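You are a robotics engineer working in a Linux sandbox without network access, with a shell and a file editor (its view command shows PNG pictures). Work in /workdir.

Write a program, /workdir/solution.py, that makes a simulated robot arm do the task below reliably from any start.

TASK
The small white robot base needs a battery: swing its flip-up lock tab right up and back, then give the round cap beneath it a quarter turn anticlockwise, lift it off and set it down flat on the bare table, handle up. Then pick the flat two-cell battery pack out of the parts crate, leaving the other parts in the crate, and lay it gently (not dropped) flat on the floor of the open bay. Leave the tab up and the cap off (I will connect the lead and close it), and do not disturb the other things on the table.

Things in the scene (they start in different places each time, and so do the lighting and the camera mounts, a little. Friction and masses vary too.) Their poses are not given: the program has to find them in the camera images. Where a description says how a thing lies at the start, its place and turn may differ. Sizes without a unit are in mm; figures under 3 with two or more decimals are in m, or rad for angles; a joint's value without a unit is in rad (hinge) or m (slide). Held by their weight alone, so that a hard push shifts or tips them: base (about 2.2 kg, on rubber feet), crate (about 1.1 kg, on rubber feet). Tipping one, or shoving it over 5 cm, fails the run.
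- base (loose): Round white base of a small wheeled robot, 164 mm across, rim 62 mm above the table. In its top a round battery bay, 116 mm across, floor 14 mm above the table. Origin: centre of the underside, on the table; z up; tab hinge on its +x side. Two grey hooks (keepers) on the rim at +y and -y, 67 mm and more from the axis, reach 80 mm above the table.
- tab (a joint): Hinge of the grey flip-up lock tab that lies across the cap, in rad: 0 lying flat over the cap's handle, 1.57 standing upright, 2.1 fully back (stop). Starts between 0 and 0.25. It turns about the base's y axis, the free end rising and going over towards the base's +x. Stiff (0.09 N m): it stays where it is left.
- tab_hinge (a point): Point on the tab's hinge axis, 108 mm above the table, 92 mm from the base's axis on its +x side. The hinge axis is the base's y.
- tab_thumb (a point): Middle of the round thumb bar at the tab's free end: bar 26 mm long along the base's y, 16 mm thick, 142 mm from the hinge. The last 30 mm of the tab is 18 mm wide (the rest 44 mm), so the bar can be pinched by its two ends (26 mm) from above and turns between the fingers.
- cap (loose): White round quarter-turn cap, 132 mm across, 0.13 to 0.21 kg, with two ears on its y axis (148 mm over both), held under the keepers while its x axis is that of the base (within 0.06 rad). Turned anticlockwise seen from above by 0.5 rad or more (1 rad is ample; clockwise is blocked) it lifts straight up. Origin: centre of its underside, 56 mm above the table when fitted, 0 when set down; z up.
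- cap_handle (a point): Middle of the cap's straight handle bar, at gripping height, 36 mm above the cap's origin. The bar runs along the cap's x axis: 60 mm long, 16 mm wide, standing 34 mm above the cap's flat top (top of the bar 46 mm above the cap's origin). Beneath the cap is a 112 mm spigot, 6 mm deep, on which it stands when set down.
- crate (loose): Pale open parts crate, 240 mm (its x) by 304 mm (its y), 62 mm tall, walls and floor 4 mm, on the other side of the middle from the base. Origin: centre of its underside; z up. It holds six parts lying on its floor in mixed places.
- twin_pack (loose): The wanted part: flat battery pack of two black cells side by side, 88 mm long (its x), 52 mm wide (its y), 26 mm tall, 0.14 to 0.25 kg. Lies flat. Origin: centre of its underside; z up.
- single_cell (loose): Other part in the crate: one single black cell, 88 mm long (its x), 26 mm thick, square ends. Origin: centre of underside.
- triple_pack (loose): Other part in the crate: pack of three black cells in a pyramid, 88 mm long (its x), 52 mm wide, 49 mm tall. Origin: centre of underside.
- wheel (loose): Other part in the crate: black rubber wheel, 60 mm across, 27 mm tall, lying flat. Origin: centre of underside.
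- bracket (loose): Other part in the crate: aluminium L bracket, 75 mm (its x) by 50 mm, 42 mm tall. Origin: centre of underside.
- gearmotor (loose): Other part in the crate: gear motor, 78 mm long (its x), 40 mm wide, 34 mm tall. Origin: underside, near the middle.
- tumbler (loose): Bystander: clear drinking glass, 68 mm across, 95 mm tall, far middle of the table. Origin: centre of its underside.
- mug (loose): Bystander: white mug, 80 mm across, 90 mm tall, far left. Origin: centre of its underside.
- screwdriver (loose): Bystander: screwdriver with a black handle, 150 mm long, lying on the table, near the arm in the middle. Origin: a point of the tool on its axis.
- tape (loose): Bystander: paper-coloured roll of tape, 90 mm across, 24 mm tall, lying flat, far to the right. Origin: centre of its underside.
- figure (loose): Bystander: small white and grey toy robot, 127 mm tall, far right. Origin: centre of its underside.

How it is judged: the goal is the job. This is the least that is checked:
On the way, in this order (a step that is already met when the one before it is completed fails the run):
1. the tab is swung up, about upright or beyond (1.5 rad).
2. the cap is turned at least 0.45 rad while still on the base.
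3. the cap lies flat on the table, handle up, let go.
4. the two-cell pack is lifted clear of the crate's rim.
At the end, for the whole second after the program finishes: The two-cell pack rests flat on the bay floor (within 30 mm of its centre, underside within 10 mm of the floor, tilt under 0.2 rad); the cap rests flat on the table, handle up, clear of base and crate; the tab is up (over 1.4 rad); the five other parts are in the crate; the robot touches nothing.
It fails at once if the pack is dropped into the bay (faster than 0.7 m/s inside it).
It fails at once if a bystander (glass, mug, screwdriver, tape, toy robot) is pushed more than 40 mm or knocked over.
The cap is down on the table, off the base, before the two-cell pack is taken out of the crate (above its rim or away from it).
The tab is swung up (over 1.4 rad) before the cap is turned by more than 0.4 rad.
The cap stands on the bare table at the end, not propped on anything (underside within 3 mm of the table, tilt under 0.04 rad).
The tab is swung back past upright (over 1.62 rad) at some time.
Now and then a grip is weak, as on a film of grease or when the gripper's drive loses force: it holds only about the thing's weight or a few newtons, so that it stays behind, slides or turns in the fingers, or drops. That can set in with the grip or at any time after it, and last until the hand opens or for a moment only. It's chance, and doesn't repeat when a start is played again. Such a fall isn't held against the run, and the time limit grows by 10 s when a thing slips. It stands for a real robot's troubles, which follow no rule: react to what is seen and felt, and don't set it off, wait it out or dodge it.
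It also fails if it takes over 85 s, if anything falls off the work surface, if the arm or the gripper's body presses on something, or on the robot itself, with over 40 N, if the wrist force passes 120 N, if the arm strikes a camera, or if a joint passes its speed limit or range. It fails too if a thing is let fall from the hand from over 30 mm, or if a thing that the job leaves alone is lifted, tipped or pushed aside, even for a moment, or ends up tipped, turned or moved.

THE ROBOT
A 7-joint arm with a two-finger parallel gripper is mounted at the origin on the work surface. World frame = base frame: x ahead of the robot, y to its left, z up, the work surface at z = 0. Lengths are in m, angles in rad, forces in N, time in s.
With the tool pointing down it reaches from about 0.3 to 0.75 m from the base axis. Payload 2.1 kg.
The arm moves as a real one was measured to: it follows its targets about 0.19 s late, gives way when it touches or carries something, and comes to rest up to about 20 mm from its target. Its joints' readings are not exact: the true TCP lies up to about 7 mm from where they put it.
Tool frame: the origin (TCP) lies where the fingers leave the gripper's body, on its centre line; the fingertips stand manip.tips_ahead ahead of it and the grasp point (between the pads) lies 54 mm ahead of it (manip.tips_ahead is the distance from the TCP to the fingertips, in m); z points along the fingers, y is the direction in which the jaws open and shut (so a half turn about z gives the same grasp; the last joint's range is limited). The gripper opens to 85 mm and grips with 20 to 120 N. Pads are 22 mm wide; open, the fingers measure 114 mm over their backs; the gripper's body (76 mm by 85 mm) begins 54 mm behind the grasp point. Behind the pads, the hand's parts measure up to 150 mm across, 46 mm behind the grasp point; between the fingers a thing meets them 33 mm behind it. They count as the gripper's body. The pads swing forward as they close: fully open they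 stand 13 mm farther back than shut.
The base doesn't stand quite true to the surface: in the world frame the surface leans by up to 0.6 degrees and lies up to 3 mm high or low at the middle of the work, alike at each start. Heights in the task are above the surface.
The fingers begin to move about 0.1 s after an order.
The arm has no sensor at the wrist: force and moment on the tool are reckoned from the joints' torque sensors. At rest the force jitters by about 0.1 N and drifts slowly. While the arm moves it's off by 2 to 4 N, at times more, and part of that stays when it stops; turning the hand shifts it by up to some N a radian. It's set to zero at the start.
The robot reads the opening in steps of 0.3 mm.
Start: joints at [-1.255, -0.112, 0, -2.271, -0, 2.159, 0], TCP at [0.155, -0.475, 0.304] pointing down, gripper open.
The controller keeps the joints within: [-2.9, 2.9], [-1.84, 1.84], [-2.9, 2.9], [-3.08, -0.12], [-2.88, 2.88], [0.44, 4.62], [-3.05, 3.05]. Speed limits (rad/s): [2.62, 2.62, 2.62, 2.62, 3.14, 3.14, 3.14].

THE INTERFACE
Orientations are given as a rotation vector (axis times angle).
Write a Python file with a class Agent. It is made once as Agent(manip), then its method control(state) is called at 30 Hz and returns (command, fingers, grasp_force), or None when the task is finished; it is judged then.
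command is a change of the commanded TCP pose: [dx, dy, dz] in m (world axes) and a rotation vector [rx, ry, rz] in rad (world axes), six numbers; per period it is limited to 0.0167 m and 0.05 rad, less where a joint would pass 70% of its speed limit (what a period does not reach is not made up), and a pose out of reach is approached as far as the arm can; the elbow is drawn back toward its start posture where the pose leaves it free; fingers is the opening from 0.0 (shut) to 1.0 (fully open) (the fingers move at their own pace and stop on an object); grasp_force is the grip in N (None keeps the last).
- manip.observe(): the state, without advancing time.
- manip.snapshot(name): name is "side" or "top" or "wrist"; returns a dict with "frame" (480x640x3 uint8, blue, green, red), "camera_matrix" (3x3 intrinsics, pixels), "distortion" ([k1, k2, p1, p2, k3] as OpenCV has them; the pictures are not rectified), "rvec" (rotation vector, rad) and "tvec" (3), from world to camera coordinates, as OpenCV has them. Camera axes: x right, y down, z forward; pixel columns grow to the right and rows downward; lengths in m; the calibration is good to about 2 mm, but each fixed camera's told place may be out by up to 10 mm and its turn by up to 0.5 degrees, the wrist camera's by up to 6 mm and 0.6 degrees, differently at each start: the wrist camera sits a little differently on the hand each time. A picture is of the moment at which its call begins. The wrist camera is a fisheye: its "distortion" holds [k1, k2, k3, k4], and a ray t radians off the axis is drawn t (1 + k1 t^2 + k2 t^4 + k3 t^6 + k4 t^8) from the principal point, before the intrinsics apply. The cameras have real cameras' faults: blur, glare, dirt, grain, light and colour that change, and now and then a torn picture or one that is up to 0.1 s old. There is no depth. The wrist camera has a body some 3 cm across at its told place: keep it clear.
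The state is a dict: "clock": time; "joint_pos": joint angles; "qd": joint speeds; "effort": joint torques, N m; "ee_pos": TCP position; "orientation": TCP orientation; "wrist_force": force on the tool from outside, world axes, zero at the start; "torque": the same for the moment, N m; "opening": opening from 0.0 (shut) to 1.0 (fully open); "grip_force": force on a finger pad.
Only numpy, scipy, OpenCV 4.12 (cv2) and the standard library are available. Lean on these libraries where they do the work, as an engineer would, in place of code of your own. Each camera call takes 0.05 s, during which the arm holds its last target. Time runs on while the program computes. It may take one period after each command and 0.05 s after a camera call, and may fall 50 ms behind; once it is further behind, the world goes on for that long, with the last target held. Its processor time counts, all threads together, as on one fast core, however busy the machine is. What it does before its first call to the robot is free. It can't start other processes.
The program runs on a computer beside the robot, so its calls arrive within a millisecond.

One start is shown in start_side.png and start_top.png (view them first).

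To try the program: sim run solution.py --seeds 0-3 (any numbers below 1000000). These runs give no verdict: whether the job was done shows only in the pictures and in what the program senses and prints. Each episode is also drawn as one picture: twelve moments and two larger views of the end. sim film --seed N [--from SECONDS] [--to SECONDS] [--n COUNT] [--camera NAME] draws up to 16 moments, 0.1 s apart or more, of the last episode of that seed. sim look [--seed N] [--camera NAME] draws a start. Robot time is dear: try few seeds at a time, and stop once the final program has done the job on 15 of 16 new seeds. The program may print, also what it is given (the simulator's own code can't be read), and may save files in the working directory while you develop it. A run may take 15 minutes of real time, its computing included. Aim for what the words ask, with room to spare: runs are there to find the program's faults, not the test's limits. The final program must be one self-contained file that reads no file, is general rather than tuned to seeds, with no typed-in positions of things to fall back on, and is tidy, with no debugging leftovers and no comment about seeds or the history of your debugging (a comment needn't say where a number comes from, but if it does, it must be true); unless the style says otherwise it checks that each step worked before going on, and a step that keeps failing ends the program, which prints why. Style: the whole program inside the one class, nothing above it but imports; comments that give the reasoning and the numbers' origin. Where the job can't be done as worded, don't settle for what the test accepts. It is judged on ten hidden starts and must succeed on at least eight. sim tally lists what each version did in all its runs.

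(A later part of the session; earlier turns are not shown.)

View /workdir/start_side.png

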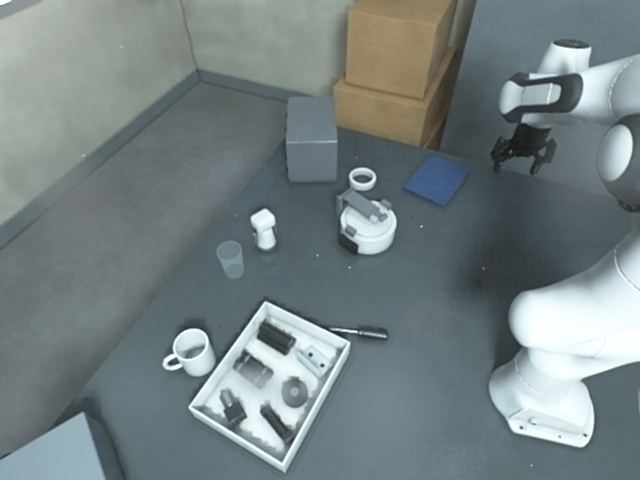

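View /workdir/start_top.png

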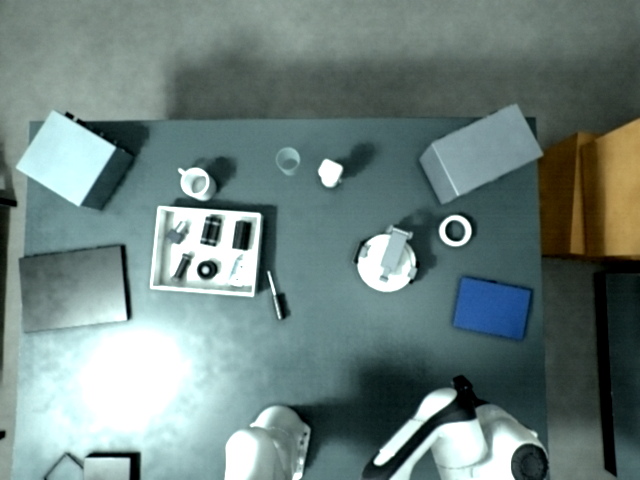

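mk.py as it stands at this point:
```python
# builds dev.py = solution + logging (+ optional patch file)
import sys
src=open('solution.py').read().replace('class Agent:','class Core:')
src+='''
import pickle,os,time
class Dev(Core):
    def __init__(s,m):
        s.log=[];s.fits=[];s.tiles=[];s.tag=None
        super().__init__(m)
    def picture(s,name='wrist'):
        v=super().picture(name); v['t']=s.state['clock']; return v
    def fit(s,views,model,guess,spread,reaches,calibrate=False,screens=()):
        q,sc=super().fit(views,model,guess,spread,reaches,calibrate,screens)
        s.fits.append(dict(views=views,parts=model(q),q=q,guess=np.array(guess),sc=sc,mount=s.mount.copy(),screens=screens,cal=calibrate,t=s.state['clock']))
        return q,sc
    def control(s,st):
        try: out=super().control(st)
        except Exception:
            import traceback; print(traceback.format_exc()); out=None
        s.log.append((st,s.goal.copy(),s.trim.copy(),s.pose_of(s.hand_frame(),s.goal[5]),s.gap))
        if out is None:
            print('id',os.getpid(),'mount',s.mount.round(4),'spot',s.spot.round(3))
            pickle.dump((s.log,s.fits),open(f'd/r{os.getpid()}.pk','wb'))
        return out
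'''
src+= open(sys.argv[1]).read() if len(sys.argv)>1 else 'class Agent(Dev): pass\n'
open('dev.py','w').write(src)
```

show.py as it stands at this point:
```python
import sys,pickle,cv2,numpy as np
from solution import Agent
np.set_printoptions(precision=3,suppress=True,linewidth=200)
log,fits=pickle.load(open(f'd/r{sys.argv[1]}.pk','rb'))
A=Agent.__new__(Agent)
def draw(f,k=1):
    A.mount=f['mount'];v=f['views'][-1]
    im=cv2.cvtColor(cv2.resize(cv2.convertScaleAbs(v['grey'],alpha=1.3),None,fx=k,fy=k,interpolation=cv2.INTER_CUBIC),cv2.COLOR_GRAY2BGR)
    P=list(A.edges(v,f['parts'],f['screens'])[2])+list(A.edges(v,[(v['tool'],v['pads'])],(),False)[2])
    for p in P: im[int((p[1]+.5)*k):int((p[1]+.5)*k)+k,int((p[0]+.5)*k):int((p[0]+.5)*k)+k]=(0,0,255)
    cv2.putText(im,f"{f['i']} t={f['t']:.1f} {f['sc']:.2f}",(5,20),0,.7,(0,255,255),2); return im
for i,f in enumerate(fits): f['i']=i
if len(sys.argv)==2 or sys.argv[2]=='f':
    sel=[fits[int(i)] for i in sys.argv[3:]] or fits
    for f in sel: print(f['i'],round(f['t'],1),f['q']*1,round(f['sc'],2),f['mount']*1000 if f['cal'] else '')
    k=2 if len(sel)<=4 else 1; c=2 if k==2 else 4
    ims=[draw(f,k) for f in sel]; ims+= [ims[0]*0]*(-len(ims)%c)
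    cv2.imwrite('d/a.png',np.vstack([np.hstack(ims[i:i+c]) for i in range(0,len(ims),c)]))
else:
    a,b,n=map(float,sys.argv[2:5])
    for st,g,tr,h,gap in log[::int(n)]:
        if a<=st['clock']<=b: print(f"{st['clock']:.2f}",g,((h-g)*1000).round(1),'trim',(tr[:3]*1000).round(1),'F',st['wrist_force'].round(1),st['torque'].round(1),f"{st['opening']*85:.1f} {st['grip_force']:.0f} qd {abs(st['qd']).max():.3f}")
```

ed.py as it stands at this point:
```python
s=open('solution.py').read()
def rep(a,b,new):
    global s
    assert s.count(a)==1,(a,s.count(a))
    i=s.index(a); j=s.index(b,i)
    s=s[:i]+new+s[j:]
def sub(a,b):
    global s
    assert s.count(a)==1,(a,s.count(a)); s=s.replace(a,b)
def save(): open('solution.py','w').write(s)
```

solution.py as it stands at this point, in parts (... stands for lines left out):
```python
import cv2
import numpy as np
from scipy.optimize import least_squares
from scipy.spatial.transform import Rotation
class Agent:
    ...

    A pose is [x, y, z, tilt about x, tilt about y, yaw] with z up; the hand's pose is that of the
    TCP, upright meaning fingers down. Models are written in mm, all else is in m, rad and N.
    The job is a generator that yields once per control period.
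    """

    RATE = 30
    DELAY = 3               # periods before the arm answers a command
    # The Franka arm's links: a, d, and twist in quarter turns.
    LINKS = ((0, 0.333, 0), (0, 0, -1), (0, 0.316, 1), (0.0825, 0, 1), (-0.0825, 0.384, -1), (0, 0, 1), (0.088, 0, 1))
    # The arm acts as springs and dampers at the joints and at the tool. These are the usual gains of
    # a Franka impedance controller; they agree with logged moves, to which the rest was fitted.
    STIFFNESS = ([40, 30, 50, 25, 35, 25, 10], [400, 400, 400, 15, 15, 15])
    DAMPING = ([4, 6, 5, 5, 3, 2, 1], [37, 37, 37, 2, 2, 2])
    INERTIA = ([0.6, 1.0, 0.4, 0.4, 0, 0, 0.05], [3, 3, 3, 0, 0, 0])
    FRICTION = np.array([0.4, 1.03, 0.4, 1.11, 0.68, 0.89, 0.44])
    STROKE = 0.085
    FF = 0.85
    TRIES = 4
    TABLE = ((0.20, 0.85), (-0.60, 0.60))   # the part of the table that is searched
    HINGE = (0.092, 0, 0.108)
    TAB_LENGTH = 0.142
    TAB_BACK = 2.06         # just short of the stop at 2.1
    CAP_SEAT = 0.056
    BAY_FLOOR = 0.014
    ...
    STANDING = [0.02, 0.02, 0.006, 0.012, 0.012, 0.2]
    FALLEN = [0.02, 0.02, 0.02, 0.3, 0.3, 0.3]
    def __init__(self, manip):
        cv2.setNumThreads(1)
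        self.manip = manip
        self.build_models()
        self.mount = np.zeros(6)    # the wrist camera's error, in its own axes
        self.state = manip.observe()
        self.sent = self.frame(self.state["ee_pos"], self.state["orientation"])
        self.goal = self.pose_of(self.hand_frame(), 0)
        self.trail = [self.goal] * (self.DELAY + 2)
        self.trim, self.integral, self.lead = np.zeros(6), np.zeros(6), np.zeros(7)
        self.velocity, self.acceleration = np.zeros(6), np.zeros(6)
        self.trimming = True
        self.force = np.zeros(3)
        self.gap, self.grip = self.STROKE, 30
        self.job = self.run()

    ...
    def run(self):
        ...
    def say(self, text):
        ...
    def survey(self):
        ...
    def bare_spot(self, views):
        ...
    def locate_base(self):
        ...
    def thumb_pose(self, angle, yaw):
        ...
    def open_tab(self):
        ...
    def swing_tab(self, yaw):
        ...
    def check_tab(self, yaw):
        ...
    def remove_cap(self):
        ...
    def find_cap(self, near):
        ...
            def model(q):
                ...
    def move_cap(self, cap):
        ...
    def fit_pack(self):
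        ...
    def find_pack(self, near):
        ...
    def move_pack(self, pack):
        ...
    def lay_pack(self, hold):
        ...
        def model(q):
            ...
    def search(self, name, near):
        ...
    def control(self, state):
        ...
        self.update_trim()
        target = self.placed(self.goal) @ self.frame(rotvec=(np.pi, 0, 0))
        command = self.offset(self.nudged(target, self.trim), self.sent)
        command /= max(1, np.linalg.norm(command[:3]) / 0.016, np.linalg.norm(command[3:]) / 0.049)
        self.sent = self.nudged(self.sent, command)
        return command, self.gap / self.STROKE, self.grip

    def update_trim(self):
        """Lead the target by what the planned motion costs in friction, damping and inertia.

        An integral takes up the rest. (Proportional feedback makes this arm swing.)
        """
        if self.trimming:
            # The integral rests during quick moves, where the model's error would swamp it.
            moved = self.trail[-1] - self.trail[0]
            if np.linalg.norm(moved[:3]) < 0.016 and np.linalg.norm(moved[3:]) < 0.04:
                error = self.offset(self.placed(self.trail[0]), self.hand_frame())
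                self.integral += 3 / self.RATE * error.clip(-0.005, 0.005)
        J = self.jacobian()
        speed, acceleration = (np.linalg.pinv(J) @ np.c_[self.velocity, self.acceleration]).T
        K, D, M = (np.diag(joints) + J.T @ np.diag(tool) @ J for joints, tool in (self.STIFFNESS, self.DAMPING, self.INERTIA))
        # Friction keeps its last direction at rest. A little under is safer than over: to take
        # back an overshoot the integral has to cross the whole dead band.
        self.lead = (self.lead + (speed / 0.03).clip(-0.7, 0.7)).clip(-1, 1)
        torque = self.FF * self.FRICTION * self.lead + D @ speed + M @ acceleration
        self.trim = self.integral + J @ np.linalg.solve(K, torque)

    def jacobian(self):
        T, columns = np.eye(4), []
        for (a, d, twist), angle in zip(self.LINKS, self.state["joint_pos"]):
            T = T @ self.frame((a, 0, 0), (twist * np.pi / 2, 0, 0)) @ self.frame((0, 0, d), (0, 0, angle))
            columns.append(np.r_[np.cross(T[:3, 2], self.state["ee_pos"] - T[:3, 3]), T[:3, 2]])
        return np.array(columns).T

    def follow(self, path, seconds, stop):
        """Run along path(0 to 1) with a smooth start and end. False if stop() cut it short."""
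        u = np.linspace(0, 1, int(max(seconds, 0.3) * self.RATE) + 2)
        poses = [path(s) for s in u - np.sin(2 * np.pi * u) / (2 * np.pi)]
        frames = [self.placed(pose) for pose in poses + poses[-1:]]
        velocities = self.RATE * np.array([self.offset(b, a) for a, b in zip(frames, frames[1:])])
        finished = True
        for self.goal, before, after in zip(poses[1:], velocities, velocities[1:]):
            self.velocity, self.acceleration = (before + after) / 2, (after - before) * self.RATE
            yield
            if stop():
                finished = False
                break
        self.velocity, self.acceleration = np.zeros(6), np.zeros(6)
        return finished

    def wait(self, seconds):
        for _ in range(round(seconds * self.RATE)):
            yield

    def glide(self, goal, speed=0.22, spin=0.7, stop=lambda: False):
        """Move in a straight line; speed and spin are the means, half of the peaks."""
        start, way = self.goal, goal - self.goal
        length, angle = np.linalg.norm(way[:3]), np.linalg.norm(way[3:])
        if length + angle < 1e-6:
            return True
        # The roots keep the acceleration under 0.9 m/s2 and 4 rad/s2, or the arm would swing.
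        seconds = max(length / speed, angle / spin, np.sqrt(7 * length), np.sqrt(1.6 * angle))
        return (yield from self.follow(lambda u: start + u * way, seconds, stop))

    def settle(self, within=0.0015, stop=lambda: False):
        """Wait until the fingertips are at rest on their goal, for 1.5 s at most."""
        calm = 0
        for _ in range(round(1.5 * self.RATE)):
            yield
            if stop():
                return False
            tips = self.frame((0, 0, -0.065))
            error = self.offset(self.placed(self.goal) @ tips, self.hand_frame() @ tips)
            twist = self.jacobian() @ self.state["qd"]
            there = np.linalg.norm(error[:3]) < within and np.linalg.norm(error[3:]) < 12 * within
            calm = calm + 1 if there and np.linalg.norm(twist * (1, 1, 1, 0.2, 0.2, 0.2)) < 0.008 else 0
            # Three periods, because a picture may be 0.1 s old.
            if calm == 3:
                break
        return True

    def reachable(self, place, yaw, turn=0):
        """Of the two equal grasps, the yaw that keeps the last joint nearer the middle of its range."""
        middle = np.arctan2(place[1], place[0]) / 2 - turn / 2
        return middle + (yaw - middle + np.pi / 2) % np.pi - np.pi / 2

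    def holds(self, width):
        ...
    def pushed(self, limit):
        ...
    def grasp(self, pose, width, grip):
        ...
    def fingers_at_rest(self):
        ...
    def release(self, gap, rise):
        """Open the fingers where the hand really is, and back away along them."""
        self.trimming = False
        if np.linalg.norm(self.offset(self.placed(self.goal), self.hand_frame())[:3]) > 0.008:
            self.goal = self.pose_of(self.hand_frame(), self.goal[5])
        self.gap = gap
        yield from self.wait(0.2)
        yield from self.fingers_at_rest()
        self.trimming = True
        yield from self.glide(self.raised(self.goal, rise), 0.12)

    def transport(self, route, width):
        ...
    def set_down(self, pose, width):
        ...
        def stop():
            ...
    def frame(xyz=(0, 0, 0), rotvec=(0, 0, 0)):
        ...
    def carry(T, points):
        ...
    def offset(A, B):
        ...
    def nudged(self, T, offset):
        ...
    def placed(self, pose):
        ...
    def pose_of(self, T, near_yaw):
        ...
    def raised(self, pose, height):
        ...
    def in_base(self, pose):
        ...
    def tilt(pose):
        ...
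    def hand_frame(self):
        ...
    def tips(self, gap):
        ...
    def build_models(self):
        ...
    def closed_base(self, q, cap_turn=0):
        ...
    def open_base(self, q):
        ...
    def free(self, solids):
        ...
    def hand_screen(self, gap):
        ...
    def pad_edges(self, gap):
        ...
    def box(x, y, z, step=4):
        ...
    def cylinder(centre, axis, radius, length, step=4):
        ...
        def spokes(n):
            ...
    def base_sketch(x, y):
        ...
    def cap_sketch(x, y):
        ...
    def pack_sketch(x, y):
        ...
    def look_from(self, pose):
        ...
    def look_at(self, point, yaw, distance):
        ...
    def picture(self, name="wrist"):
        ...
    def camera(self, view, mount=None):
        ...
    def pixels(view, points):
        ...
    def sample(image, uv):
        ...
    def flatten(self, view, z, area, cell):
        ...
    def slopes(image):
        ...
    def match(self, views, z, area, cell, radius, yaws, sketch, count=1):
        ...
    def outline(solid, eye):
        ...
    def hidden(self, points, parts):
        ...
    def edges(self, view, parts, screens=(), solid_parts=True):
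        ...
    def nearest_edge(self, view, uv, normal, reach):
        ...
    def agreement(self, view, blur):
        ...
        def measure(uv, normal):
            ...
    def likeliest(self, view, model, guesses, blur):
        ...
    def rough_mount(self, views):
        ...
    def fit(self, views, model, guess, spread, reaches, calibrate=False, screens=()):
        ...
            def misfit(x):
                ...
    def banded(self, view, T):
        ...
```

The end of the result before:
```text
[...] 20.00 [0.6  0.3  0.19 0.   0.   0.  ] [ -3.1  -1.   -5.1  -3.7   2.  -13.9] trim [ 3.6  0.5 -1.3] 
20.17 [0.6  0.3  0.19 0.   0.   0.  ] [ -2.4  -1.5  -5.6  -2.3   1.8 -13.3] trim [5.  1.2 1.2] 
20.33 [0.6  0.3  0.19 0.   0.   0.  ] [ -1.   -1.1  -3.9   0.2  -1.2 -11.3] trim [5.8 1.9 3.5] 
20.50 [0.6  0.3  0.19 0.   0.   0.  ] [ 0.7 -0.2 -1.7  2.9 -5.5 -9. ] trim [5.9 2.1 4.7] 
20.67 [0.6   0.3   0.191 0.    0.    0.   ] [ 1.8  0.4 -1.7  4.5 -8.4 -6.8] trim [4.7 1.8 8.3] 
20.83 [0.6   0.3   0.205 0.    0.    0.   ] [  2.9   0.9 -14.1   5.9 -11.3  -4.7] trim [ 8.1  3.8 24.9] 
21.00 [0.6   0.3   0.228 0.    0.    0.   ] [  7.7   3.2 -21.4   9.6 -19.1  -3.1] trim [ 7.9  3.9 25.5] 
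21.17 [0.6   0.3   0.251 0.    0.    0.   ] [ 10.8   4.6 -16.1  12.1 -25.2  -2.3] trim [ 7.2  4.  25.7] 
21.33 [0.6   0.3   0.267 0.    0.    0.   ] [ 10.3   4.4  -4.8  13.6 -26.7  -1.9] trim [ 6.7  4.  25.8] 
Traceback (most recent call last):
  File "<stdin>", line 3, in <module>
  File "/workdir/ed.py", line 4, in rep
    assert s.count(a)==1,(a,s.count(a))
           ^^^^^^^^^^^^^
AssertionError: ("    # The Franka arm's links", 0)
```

```bash
cd /workdir; python3 - <<'E' && python3 mk.py p_tune.py && sim run dev.py --seeds 3 | tee out && id=$(grep -o 'id [0-9]*' out | cut -c4-) && python3 show.py $id 2 50 5 | cut -d F -f1
from ed import *
rep("    LAG = 6 ","    STROKE",'''    DELAY = 3               # periods before the arm answers a command
    # The Franka arm's links: a, d, and twist in quarter turns.
    LINKS = ((0, 0.333, 0), (0, 0, -1), (0, 0.316, 1), (0.0825, 0, 1), (-0.0825, 0.384, -1), (0, 0, 1), (0.088, 0, 1))
    # The arm acts as springs and dampers at the joints and at the tool. These are the usual gains of
    # a Franka impedance controller; they agree with logged moves, to which the rest was fitted.
    STIFFNESS = ([40, 30, 50, 25, 35, 25, 10], [400, 400, 400, 15, 15, 15])
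    DAMPING = ([4, 6, 5, 5, 3, 2, 1], [37, 37, 37, 2, 2, 2])
    INERTIA = ([0.6, 1.0, 0.4, 0.4, 0, 0, 0.05], [3, 3, 3, 0, 0, 0])
    FRICTION = np.array([0.4, 1.03, 0.4, 1.11, 0.68, 0.89, 0.44])
''')
sub("(self.LAG + 1)","(self.DELAY + 2)")
sub("        self.trimming = True\n        self.force","        self.velocity, self.acceleration = np.zeros(6), np.zeros(6)\n        self.trimming = True\n        self.force")
rep("    def update_trim","    def jacobian",'''    def update_trim(self):
        """Lead the target by what the planned motion costs in friction, damping and inertia.

        An integral takes up the rest. (Proportional feedback makes this arm swing.)
        """
        if self.trimming:
            # The integral rests during quick moves, where the model's error would swamp it.
            moved = self.trail[-1] - self.trail[0]
            if np.linalg.norm(moved[:3]) < 0.016 and np.linalg.norm(moved[3:]) < 0.04:
                error = self.offset(self.placed(self.trail[0]), self.hand_frame())
                self.integral += 3 / self.RATE * error.clip(-0.005, 0.005)
        J = self.jacobian()
        speed, acceleration = (np.linalg.pinv(J) @ np.c_[self.velocity, self.acceleration]).T
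        K, D, M = (np.diag(joints) + J.T @ np.diag(tool) @ J for joints, tool in (self.STIFFNESS, self.DAMPING, self.INERTIA))
        # Friction keeps its last direction at rest. A little under is safer than over: to take
        # back an overshoot the integral has to cross the whole dead band.
        self.lead = (self.lead + (speed / 0.03).clip(-0.7, 0.7)).clip(-1, 1)
        torque = self.FF * self.FRICTION * self.lead + D @ speed + M @ acceleration
        self.trim = self.integral + J @ np.linalg.solve(K, torque)

''')
sub("    STROKE = 0.085\n","    STROKE = 0.085\n    FF = 0.85\n")
rep("    def ease(self","    def wait",'''    def follow(self, path, seconds, stop):
        """Run along path(0 to 1) with a smooth start and end. False if stop() cut it short."""
        u = np.linspace(0, 1, int(max(seconds, 0.3) * self.RATE) + 2)
        poses = [path(s) for s in u - np.sin(2 * np.pi * u) / (2 * np.pi)]
        frames = [self.placed(pose) for pose in poses + poses[-1:]]
        velocities = self.RATE * np.array([self.offset(b, a) for a, b in zip(frames, frames[1:])])
        finished = True
        for self.goal, before, after in zip(poses[1:], velocities, velocities[1:]):
            self.velocity, self.acceleration = (before + after) / 2, (after - before) * self.RATE
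            yield
            if stop():
                finished = False
                break
        self.velocity, self.acceleration = np.zeros(6), np.zeros(6)
        return finished

''')
rep("    def glide(self","    def reachable",'''    def glide(self, goal, speed=0.22, spin=0.7, stop=lambda: False):
        """Move in a straight line; speed and spin are the means, half of the peaks."""
        start, way = self.goal, goal - self.goal
        length, angle = np.linalg.norm(way[:3]), np.linalg.norm(way[3:])
        if length + angle < 1e-6:
            return True
        # The roots keep the acceleration under 0.9 m/s2 and 4 rad/s2, or the arm would swing.
        seconds = max(length / speed, angle / spin, np.sqrt(7 * length), np.sqrt(1.6 * angle))
        return (yield from self.follow(lambda u: start + u * way, seconds, stop))

    def settle(self, within=0.0015, stop=lambda: False):
        """Wait until the fingertips are at rest on their goal, for 1.5 s at most."""
        calm = 0
        for _ in range(round(1.5 * self.RATE)):
            yield
            if stop():
                return False
            tips = self.frame((0, 0, -0.065))
            error = self.offset(self.placed(self.goal) @ tips, self.hand_frame() @ tips)
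            twist = self.jacobian() @ self.state["qd"]
            there = np.linalg.norm(error[:3]) < within and np.linalg.norm(error[3:]) < 12 * within
            calm = calm + 1 if there and np.linalg.norm(twist * (1, 1, 1, 0.2, 0.2, 0.2)) < 0.008 else 0
            # Three periods, because a picture may be 0.1 s old.
            if calm == 3:
                break
        return True

''')
save()
E
```

```text
seed 3: ran (23.1 s)
  peaks (forces smoothed over 0.04 s; joint_speed as a share of its limit): {'wrist_N': 1.51, 'joint_speed': 0.46}
  printed:
      3.5 s  0.85
     10.8 s  0.85
     17.3 s  1.0
    id 6192 mount [0. 0. 0. 0. 0. 0.] spot [0. 0.]
seed 3 drawn, picture: /workdir/pics/film_42_3.png
1 run
2.00 [ 0.5  -0.2   0.25  0.    0.    0.  ] [-2.6  1.9 -2.5  7.1  3.8 -1.7] trim [ 7.4 -4.   1.1] 
2.17 [ 0.501 -0.203  0.253  0.     0.     0.015] [ -0.6   3.8  -3.6   5.2  -1.  -15.1] trim [ 11.9 -18.3  11.1] 
2.33 [ 0.506 -0.221  0.268  0.     0.     0.092] [ -1.2  11.3 -11.6   2.9  -6.8 -57.7] trim [ 15.9 -25.7  17.4] 
2.50 [ 0.514 -0.249  0.292  0.     0.     0.208] [ -2.2  15.5 -15.9   3.2  -4.7 -74.3] trim [ 11.9 -18.7  13.9] 
2.67 [ 0.519 -0.267  0.307  0.     0.     0.285] [ -0.7   9.7  -9.    3.1  -3.1 -42.6] trim [ 4.4 -6.3  5.6] 
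2.83 [ 0.52 -0.27  0.31  0.    0.    0.3 ] [ 0.5  0.5 -0.1  1.7 -4.6 -7.8] trim [ 3.8 -5.4  2.8] 
3.00 [ 0.52 -0.27  0.31  0.    0.    0.3 ] [ 0.3 -2.1  0.6  1.3 -5.  -5.3] trim [ 3.7 -4.9  2.4] 
3.17 [ 0.52 -0.27  0.31  0.    0.    0.3 ] [ 0.4 -2.5 -1.1  2.4 -2.5 -4.6] trim [ 3.5 -3.6  2.6] 
3.33 [ 0.52 -0.27  0.31  0.    0.    0.3 ] [ 0.8 -1.5 -1.9  2.2 -0.6 -2.3] trim [ 3.2 -2.6  3.4] 
3.50 [ 0.52  -0.27   0.31   0.     0.     0.299] [ 1.3 -0.1 -1.5  1.4  0.5  1.1] trim [ 8.6 -5.8 -1.8] 
3.67 [ 0.526 -0.277  0.302  0.     0.     0.259] [-3.2  5.8  6.   0.7  1.4 38. ] trim [ 22. -17. -16.] 
3.83 [ 0.54  -0.295  0.28   0.     0.     0.15 ] [-11.1  14.4  18.    5.9   7.2  79. ] trim [ 21.1 -16.6 -14.4] 
4.00 [ 0.554 -0.313  0.258  0.     0.     0.041] [-11.8  13.8  17.9   6.1   8.   68.5] trim [ 8.4 -5.6  0. ] 
4.17 [ 0.56  -0.32   0.25   0.     0.     0.001] [-7.7  6.3  4.8  2.4  6.  23.2] trim [3.7 0.3 5.8] 
4.33 [ 0.56 -0.32  0.25  0.    0.    0.  ] [-4.8  3.3 -1.2  0.4  5.1  7.5] trim [ 8.7 -3.   3.2] 
4.50 [ 0.56 -0.32  0.25  0.    0.    0.  ] [-0.6  2.   1.  -4.1 -0.8  7.6] trim [ 9.8 -4.3  3.2] 
4.67 [ 0.56 -0.32  0.25  0.    0.    0.  ] [ 2.   0.2  2.1 -7.6 -4.4  6.3] trim [ 9.2 -4.7  2.3] 
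4.83 [ 0.56 -0.32  0.25  0.    0.    0.  ] [ 2.2 -1.4  1.1 -8.5 -3.3  4.4] trim [ 8.1 -4.3  1.5] 
5.00 [ 0.56 -0.32  0.25  0.    0.    0.  ] [ 1.6 -2.1 -0.3 -8.6 -0.9  2.6] trim [ 7.2 -3.4  1.4] 
5.17 [ 0.56 -0.32  0.25  0.    0.    0.  ] [ 1.6 -2.1 -0.6 -9.2  0.   1.6] trim [ 6.4 -2.3  1.7] 
5.33 [ 0.56 -0.32  0.25  0.    0.    0.  ] [ 1.8 -1.7 -0.2 -9.9  0.5  1.3] trim [ 4.1 -0.5 -1.5] 
5.50 [ 0.56  -0.32   0.244  0.     0.     0.   ] [  1.7  -1.4   4.8 -10.    1.7   1.4] trim [-0.5  2.4 -9.1] 
5.67 [ 0.56  -0.32   0.229  0.     0.     0.   ] [-1.5  0.5 12.1 -6.2  9.4  1.5] trim [ -0.5   2.6 -12.2] 
5.83 [ 0.56  -0.32   0.211  0.     0.     0.   ] [-3.2  1.4 15.4 -5.7  9.2  1.7] trim [ 0.7  2.1 -8.9] 
6.00 [ 0.56  -0.32   0.196  0.     0.     0.   ] [-3.   1.4 11.1 -4.5  6.7  0.8] trim [ 2.   1.6 -2.2] 
6.17 [ 0.56 -0.32  0.19  0.    0.    0.  ] [-1.8  0.8  3.6 -2.2  4.2 -1.5] trim [3.1 1.1 1.7] 
6.33 [ 0.56 -0.32  0.19  0.    0.    0.  ] [-1.1  0.6 -0.1 -0.3  2.4 -3.8] trim [3.9 0.7 0.9] 
6.50 [ 0.56 -0.32  0.19  0.    0.    0.  ] [-0.9  0.7 -0.1  0.5  1.2 -5.2] trim [4.4 0.3 1. ] 
6.67 [ 0.56 -0.32  0.19  0.    0.    0.  ] [-0.7  0.7 -0.1  0.3  0.5 -5.5] trim [ 4.8 -0.1  1.1] 
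6.83 [ 0.56 -0.32  0.19  0.    0.    0.  ] [-0.6  0.7 -0.1 -0.2  0.2 -5.6] trim [ 5.1 -0.4  1.1] 
7.00 [ 0.56 -0.32  0.19  0.    0.    0.  ] [-0.6  0.6 -0.  -0.6  0.2 -5.7] trim [ 5.4 -0.7  1.1] 
7.17 [ 0.56  -0.32   0.191  0.     0.     0.   ] [-0.7  0.6 -0.9 -0.8  0.3 -5.9] trim [ 3.1  0.4 15.2] 
7.33 [ 0.56  -0.32   0.204  0.     0.     0.   ] [  0.9  -0.3 -11.7  -2.5  -3.4  -6.4] trim [ 4.8 -0.9 30.7] 
7.50 [ 0.56  -0.32   0.233  0.     0.     0.   ] [  5.4  -2.1 -22.2   2.8  -8.   -8.7] trim [ 5.2 -1.7 28.5] 
7.67 [ 0.56 -0.32  0.26  0.    0.    0.  ] [  7.2  -2.7 -17.7  12.7 -10.6  -0.1] trim [ 5.5 -2.1 14.5] 
7.83 [ 0.56 -0.32  0.27  0.    0.    0.  ] [  7.   -2.7  -2.8  15.6 -11.6   3.4] trim [ 3.  -0.7  6.3] 
8.00 [ 0.56 -0.32  0.27  0.    0.    0.  ] [  6.6  -2.7   2.7  15.1 -12.6   3.4] trim [-4.1  5.   6. ] 
8.17 [ 0.558 -0.315  0.27   0.     0.     0.003] [ 6.3 -5.9  0.7 17.3 -8.6  0.7] trim [-10.8  15.5   4.9] 
8.33 [ 0.553 -0.301  0.272  0.     0.     0.012] [  5.2 -11.8  -4.   16.6  -7.8  -3.6] trim [-19.1  25.8   8. ] 
8.50 [ 0.542 -0.272  0.274  0.     0.     0.031] [  7.  -19.4  -4.6  13.9  -6.1 -11.3] trim [-26.2  36.1  10.3] 
8.67 [ 0.525 -0.228  0.278  0.     0.     0.059] [ 11.  -28.6  -2.    8.7  -5.5 -18.1] trim [-31.5  44.2  11.4] 
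8.83 [ 0.503 -0.171  0.283  0.     0.     0.095] [ 15.1 -35.8  -0.1   5.8  -5.7 -21.7] trim [-33.8  48.8  11.4] 
9.00 [ 0.478 -0.105  0.288  0.     0.     0.137] [ 17.4 -39.5   0.8   3.4  -5.9 -22.5] trim [-32.9  47.9  10.3] 
9.17 [ 0.452 -0.038  0.294  0.     0.     0.18 ] [ 17.3 -38.5   1.2   3.   -7.5 -21.3] trim [-31.4  43.1  10.5] 
9.33 [0.428 0.025 0.299 0.    0.    0.22 ] [ 15.5 -34.2   1.    0.8 -13.7 -18.2] trim [-25.8  34.7   8.6] 
9.50 [0.408 0.077 0.304 0.    0.    0.254] [ 11.  -28.4   1.1  -0.4 -12.1 -14.3] trim [-19.7  25.1   6.7] 
9.67 [0.393 0.115 0.307 0.    0.    0.278] [  6.5 -21.1   1.1  -1.2 -12.1  -9.6] trim [-14.7  15.7   5.3] 
9.83 [0.385 0.138 0.309 0.    0.    0.292] [  2.6 -12.8   1.1  -0.8 -11.4  -4.3] trim [-11.2   7.9   4.4] 
10.00 [0.381 0.148 0.31  0.    0.    0.299] [ -0.3  -5.5   0.8  -0.2 -10.4  -0. ] trim [-6.   2.6  4.5] 
10.17 [0.38 0.15 0.31 0.   0.   0.3 ] [-2.4 -0.6  0.6  0.4 -9.5  0.7] trim [-3.8  1.5  4.6] 
10.33 [0.38 0.15 0.31 0.   0.   0.3 ] [-3.   0.6  1.4  6.4 -8.3 -2.3] trim [-2.5  1.5  4.1] 
10.50 [0.38 0.15 0.31 0.   0.   0.3 ] [-3.   0.4  2.3 13.7 -7.  -4.9] trim [-1.   1.2  3.2] 
10.67 [0.38 0.15 0.31 0.   0.   0.3 ] [-3.  -0.3  1.7 13.7 -4.5 -4.3] trim [0.5 1.2 2.1] 
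10.83 [0.38 0.15 0.31 0.   0.   0.3 ] [-3.  -0.8 -0.1 11.   0.5 -2.2] trim [ 4.6  0.5 -1.5] 
11.00 [0.384 0.145 0.305 0.    0.    0.273] [-6.   2.7  3.   6.5  6.1 22.8] trim [ 20.3  -9.4 -21.9] 
11.17 [0.397 0.129 0.285 0.    0.    0.175] [-10.2  10.2  10.2  -7.2   9.4  71.8] trim [ 22.6 -12.5 -25. ] 
11.33 [0.412 0.11  0.262 0.    0.    0.059] [-8.8 13.3 10.4 -8.  11.  76.5] trim [ 14.   -6.2 -12.9] 
11.50 [0.42  0.101 0.251 0.    0.    0.004] [-2.2  5.6  0.4 -6.3 10.3 33.2] trim [ 8.4  0.6 -1.8] 
11.67 [0.42 0.1  0.25 0.   0.   0.  ] [ 1.2 -0.1 -6.5 -6.6 12.2  7.9] trim [ 9.9  0.4 -2.2] 
11.83 [0.42 0.1  0.25 0.   0.   0.  ] [ 2.5 -0.8 -5.4 -6.   9.8  6.1] trim [8.9 0.7 0.3] 
12.00 [0.42 0.1  0.25 0.   0.   0.  ] [ 3.9 -1.  -4.  -4.2  6.8  3.5] trim [7.2 1.2 2.6] 
12.17 [0.42 0.1  0.25 0.   0.   0.  ] [ 4.2 -0.5 -3.5 -2.2  6.   1.4] trim [5.1 1.6 4.4] 
12.33 [0.42 0.1  0.25 0.   0.   0.  ] [ 4.1  0.6 -2.7 -0.5  4.6  0.4] trim [3.  1.5 6. ] 
12.50 [0.42 0.1  0.25 0.   0.   0.  ] [ 4.3  1.5 -0.6  1.5  0.1 -0.3] trim [0.9 0.9 6.8] 
12.67 [0.42 0.1  0.25 0.   0.   0.  ] [ 4.7  1.8  1.8  3.4 -4.9 -0.7] trim [-1.8 -0.   4. ] 
12.83 [0.42  0.1   0.246 0.    0.    0.   ] [ 3.9  1.4  5.8  2.9 -5.  -0.8] trim [-5.1 -0.8 -5.1] 
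13.00 [0.42  0.1   0.233 0.    0.    0.   ] [-2.3 -0.5 11.9 -2.2  8.7 -1. ] trim [ -5.5  -0.1 -10.3] 
13.17 [0.42  0.1   0.214 0.    0.    0.   ] [-6.9 -1.4 18.8 -5.7  5.4 -0.5] trim [-3.8  0.3 -9.1] 
13.33 [0.42  0.1   0.198 0.    0.    0.   ] [-7.5 -1.  17.7 -4.7 -3.3  0.4] trim [-2.1  0.8 -4. ] 
13.50 [0.42  0.1   0.191 0.    0.    0.   ] [-6.2 -0.7  9.4 -1.6 -5.8  0.7] trim [-0.1  1.1 -0.9] 
13.67 [0.42 0.1  0.19 0.   0.   0.  ] [-5.  -0.7  1.6  0.6 -3.  -0.6] trim [ 2.8  1.6 -3.2] 
13.83 [0.42 0.1  0.19 0.   0.   0.  ] [-5.  -0.9 -2.2  1.1  0.8 -1.3] trim [ 5.2  2.  -2.7] 
14.00 [0.42 0.1  0.19 0.   0.   0.  ] [-4.  -0.8 -2.7  1.   1.  -0.3] trim [ 7.5  2.5 -1.3] 
14.17 [0.42 0.1  0.19 0.   0.   0.  ] [-1.4 -0.2 -1.2  1.7 -3.2  0.9] trim [ 8.7  2.7 -0.4] 
14.33 [0.42 0.1  0.19 0.   0.   0.  ] [ 0.8  0.2  0.   2.3 -6.5  1.6] trim [ 8.7  2.7 -0.2] 
14.50 [0.42 0.1  0.19 0.   0.   0.  ] [ 1.7  0.4 -0.1  2.2 -7.1  1.3] trim [ 5.2  1.8 10.2] 
14.67 [0.42 0.1  0.2  0.   0.   0.  ] [ 2.4  0.7 -8.5  2.1 -6.6  1.1] trim [ 4.9  1.2 31.7] 
14.83 [0.42  0.1   0.227 0.    0.    0.   ] [  5.8   0.7 -18.8   0.    2.9  -0.7] trim [ 5.3  1.6 32.3] 
15.00 [0.42  0.1   0.256 0.    0.    0.   ] [  8.2   0.3 -17.2  -2.    7.   -2.8] trim [ 7.   2.2 17.4] 
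15.17 [0.42  0.1   0.269 0.    0.    0.   ] [ 8.2  0.4 -4.7 -3.3  9.7 -2.8] trim [5.2 2.  5.8] 
15.33 [0.42 0.1  0.27 0.   0.   0.  ] [ 7.7  0.4  2.2 -2.8  8.1 -2.5] trim [6.4 5.3 4.6] 
15.50 [0.424 0.107 0.271 0.    0.    0.008] [ 3.7 -4.9  1.  -2.3  8.5 -7.6] trim [17.2 20.2 -1.1] 
15.67 [0.437 0.131 0.275 0.    0.    0.037] [ -6.3 -18.6  -4.1  -2.   11.7 -20.8] trim [28.  33.7 -1.2] 
15.83 [0.462 0.175 0.282 0.    0.    0.089] [-15.  -33.9  -7.3  -2.7  13.2 -36.7] trim [35.1 43.1 -0.2] 
16.00 [0.493 0.231 0.291 0.    0.    0.157] [-19.9 -41.2  -6.6   1.5  16.  -45.5] trim [34.3 42.3  1.4] 
16.17 [0.524 0.286 0.3   0.    0.    0.223] [-20.8 -37.6  -4.9  -1.4  16.1 -37.1] trim [24.9 32.6  2.9] 
16.33 [0.546 0.326 0.306 0.    0.    0.271] [-17.7 -25.5  -4.3  -2.5  13.6 -22.5] trim [11.5 17.3  3.3] 
16.50 [0.558 0.346 0.309 0.    0.    0.295] [-11.9 -11.8  -4.5  -2.3   9.9  -7.2] trim [1.4 5.  2.2] 
16.67 [0.56 0.35 0.31 0.   0.   0.3 ] [-6.6 -1.4 -4.4  0.2  6.9  2.9] trim [3.  2.3 1.8] 
16.83 [0.56 0.35 0.31 0.   0.   0.3 ] [-2.6  1.3 -2.8  2.5  4.1  2.9] trim [6.1 2.8 3.1] 
17.00 [0.56 0.35 0.31 0.   0.   0.3 ] [ 1.7  0.8 -0.7  1.6  0.7 -1.4] trim [6.  2.3 3.9] 
17.17 [0.56 0.35 0.31 0.   0.   0.3 ] [ 3.5  0.3  0.2 -0.6 -1.7 -3.4] trim [4.5 2.  3.9] 
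17.33 [0.56 0.35 0.31 0.   0.   0.3 ] [ 3.2  0.7  0.2 -3.1 -2.8 -2.5] trim [3.8 0.8 1.6] 
17.50 [0.564 0.345 0.305 0.    0.    0.273] [-0.4  5.2  5.2 -5.9 -3.7 24. ] trim [  7.5 -11.1 -14.2] 
17.67 [0.577 0.329 0.285 0.    0.    0.175] [-9.1 11.6 15.2 -2.7 -2.2 70.5] trim [  9.6 -14.2 -17.6] 
17.83 [0.592 0.31  0.262 0.    0.    0.059] [-12.1  10.3  16.4   1.2  -1.2  71.6] trim [ 3.7 -7.7 -7.6] 
18.00 [0.6   0.301 0.251 0.    0.    0.004] [-6.3  0.9  5.8  2.7 -1.3 26.6] trim [-2.  -0.9  1.2] 
18.17 [0.6  0.3  0.25 0.   0.   0.  ] [-2.3 -4.7 -1.9  2.3 -0.2  0.7] trim [0.1 1.1 0.3] 
18.33 [0.6  0.3  0.25 0.   0.   0.  ] [-2.4 -4.5 -2.2  2.2  0.2  0. ] trim [1.3 3.3 1.4] 
18.50 [0.6  0.3  0.25 0.   0.   0.  ] [-2.7 -3.7 -2.   2.3 -0.2 -0.5] trim [2.5 5.4 2.5] 
18.67 [0.6  0.3  0.25 0.   0.   0.  ] [-2.6 -1.7 -0.7  3.7 -2.8 -0.5] trim [3.9 6.7 3.1] 
18.83 [0.6  0.3  0.25 0.   0.   0.  ] [-1.7  0.2  1.3  5.6 -6.7 -0.2] trim [5.  6.9 2.9] 
19.00 [0.6  0.3  0.25 0.   0.   0.  ] [-0.4  1.1  1.7  6.8 -8.9 -0.1] trim [5.5 6.5 2. ] 
19.17 [0.6  0.3  0.25 0.   0.   0.  ] [ 0.6  1.6  0.6  6.7 -8.5 -0.2] trim [ 5.3  5.8 -0.3] 
19.33 [0.6   0.3   0.246 0.    0.    0.   ] [ 0.8  1.7  2.6  5.6 -6.2 -0.2] trim [ 4.9  4.9 -6.6] 
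19.50 [0.6   0.3   0.233 0.    0.    0.   ] [ 0.1  1.3  9.5  1.8  1.7 -0.2] trim [  4.5   4.1 -10.2] 
19.67 [0.6   0.3   0.214 0.    0.    0.   ] [-0.6  1.  15.8 -4.2 14.4 -0.2] trim [ 4.6  3.5 -8. ] 
19.83 [0.6   0.3   0.198 0.    0.    0.   ] [ 1.9  1.9 14.9 -3.5 13.5 -0.8] trim [ 4.1  2.6 -2.4] 
20.00 [0.6   0.3   0.191 0.    0.    0.   ] [ 3.   2.1  6.5 -2.7 10.2 -1.3] trim [2.6 1.5 1.4] 
20.17 [0.6  0.3  0.19 0.   0.   0.  ] [ 2.3  1.7  0.2 -2.4  8.1 -1.2] trim [1.4 0.7 0.6] 
20.33 [0.6  0.3  0.19 0.   0.   0.  ] [ 2.   1.5 -1.3 -1.7  6.  -1.1] trim [ 0.4 -0.1  1.1] 
20.50 [0.6  0.3  0.19 0.   0.   0.  ] [ 2.1  1.3 -2.3 -0.8  3.7 -1.4] trim [-0.6 -0.8  2. ] 
20.67 [0.6  0.3  0.19 0.   0.   0.  ] [ 2.1  1.1 -3.  -0.1  1.7 -1.6] trim [-1.7 -1.4  3.4] 
20.83 [0.6  0.3  0.19 0.   0.   0.  ] [ 2.   1.  -3.2  0.1  0.7 -1.6] trim [-2.7 -1.9  5. ] 
21.00 [0.6  0.3  0.19 0.   0.   0.  ] [ 1.4  0.8 -2.3  0.2 -0.1 -1.4] trim [-5.7 -3.5 14.8] 
21.17 [0.6 0.3 0.2 0.  0.  0. ] [ 1.2  0.8 -7.7  2.  -4.2 -1.3] trim [-4.9 -3.2 35.2] 
21.33 [0.6   0.3   0.227 0.    0.    0.   ] [ -0.6  -0.2 -15.1   1.   -3.2  -1.3] trim [-4.5 -3.1 36.2] 
21.50 [0.6   0.3   0.256 0.    0.    0.   ] [ -2.1  -1.1 -12.   -0.8  -1.2  -1.5] trim [-4.  -3.  23.5] 
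21.67 [0.6   0.3   0.269 0.    0.    0.   ] [-3.  -1.7  1.8 -1.8 -0.1 -1.7] trim [-3.7 -2.8 12.4]
```

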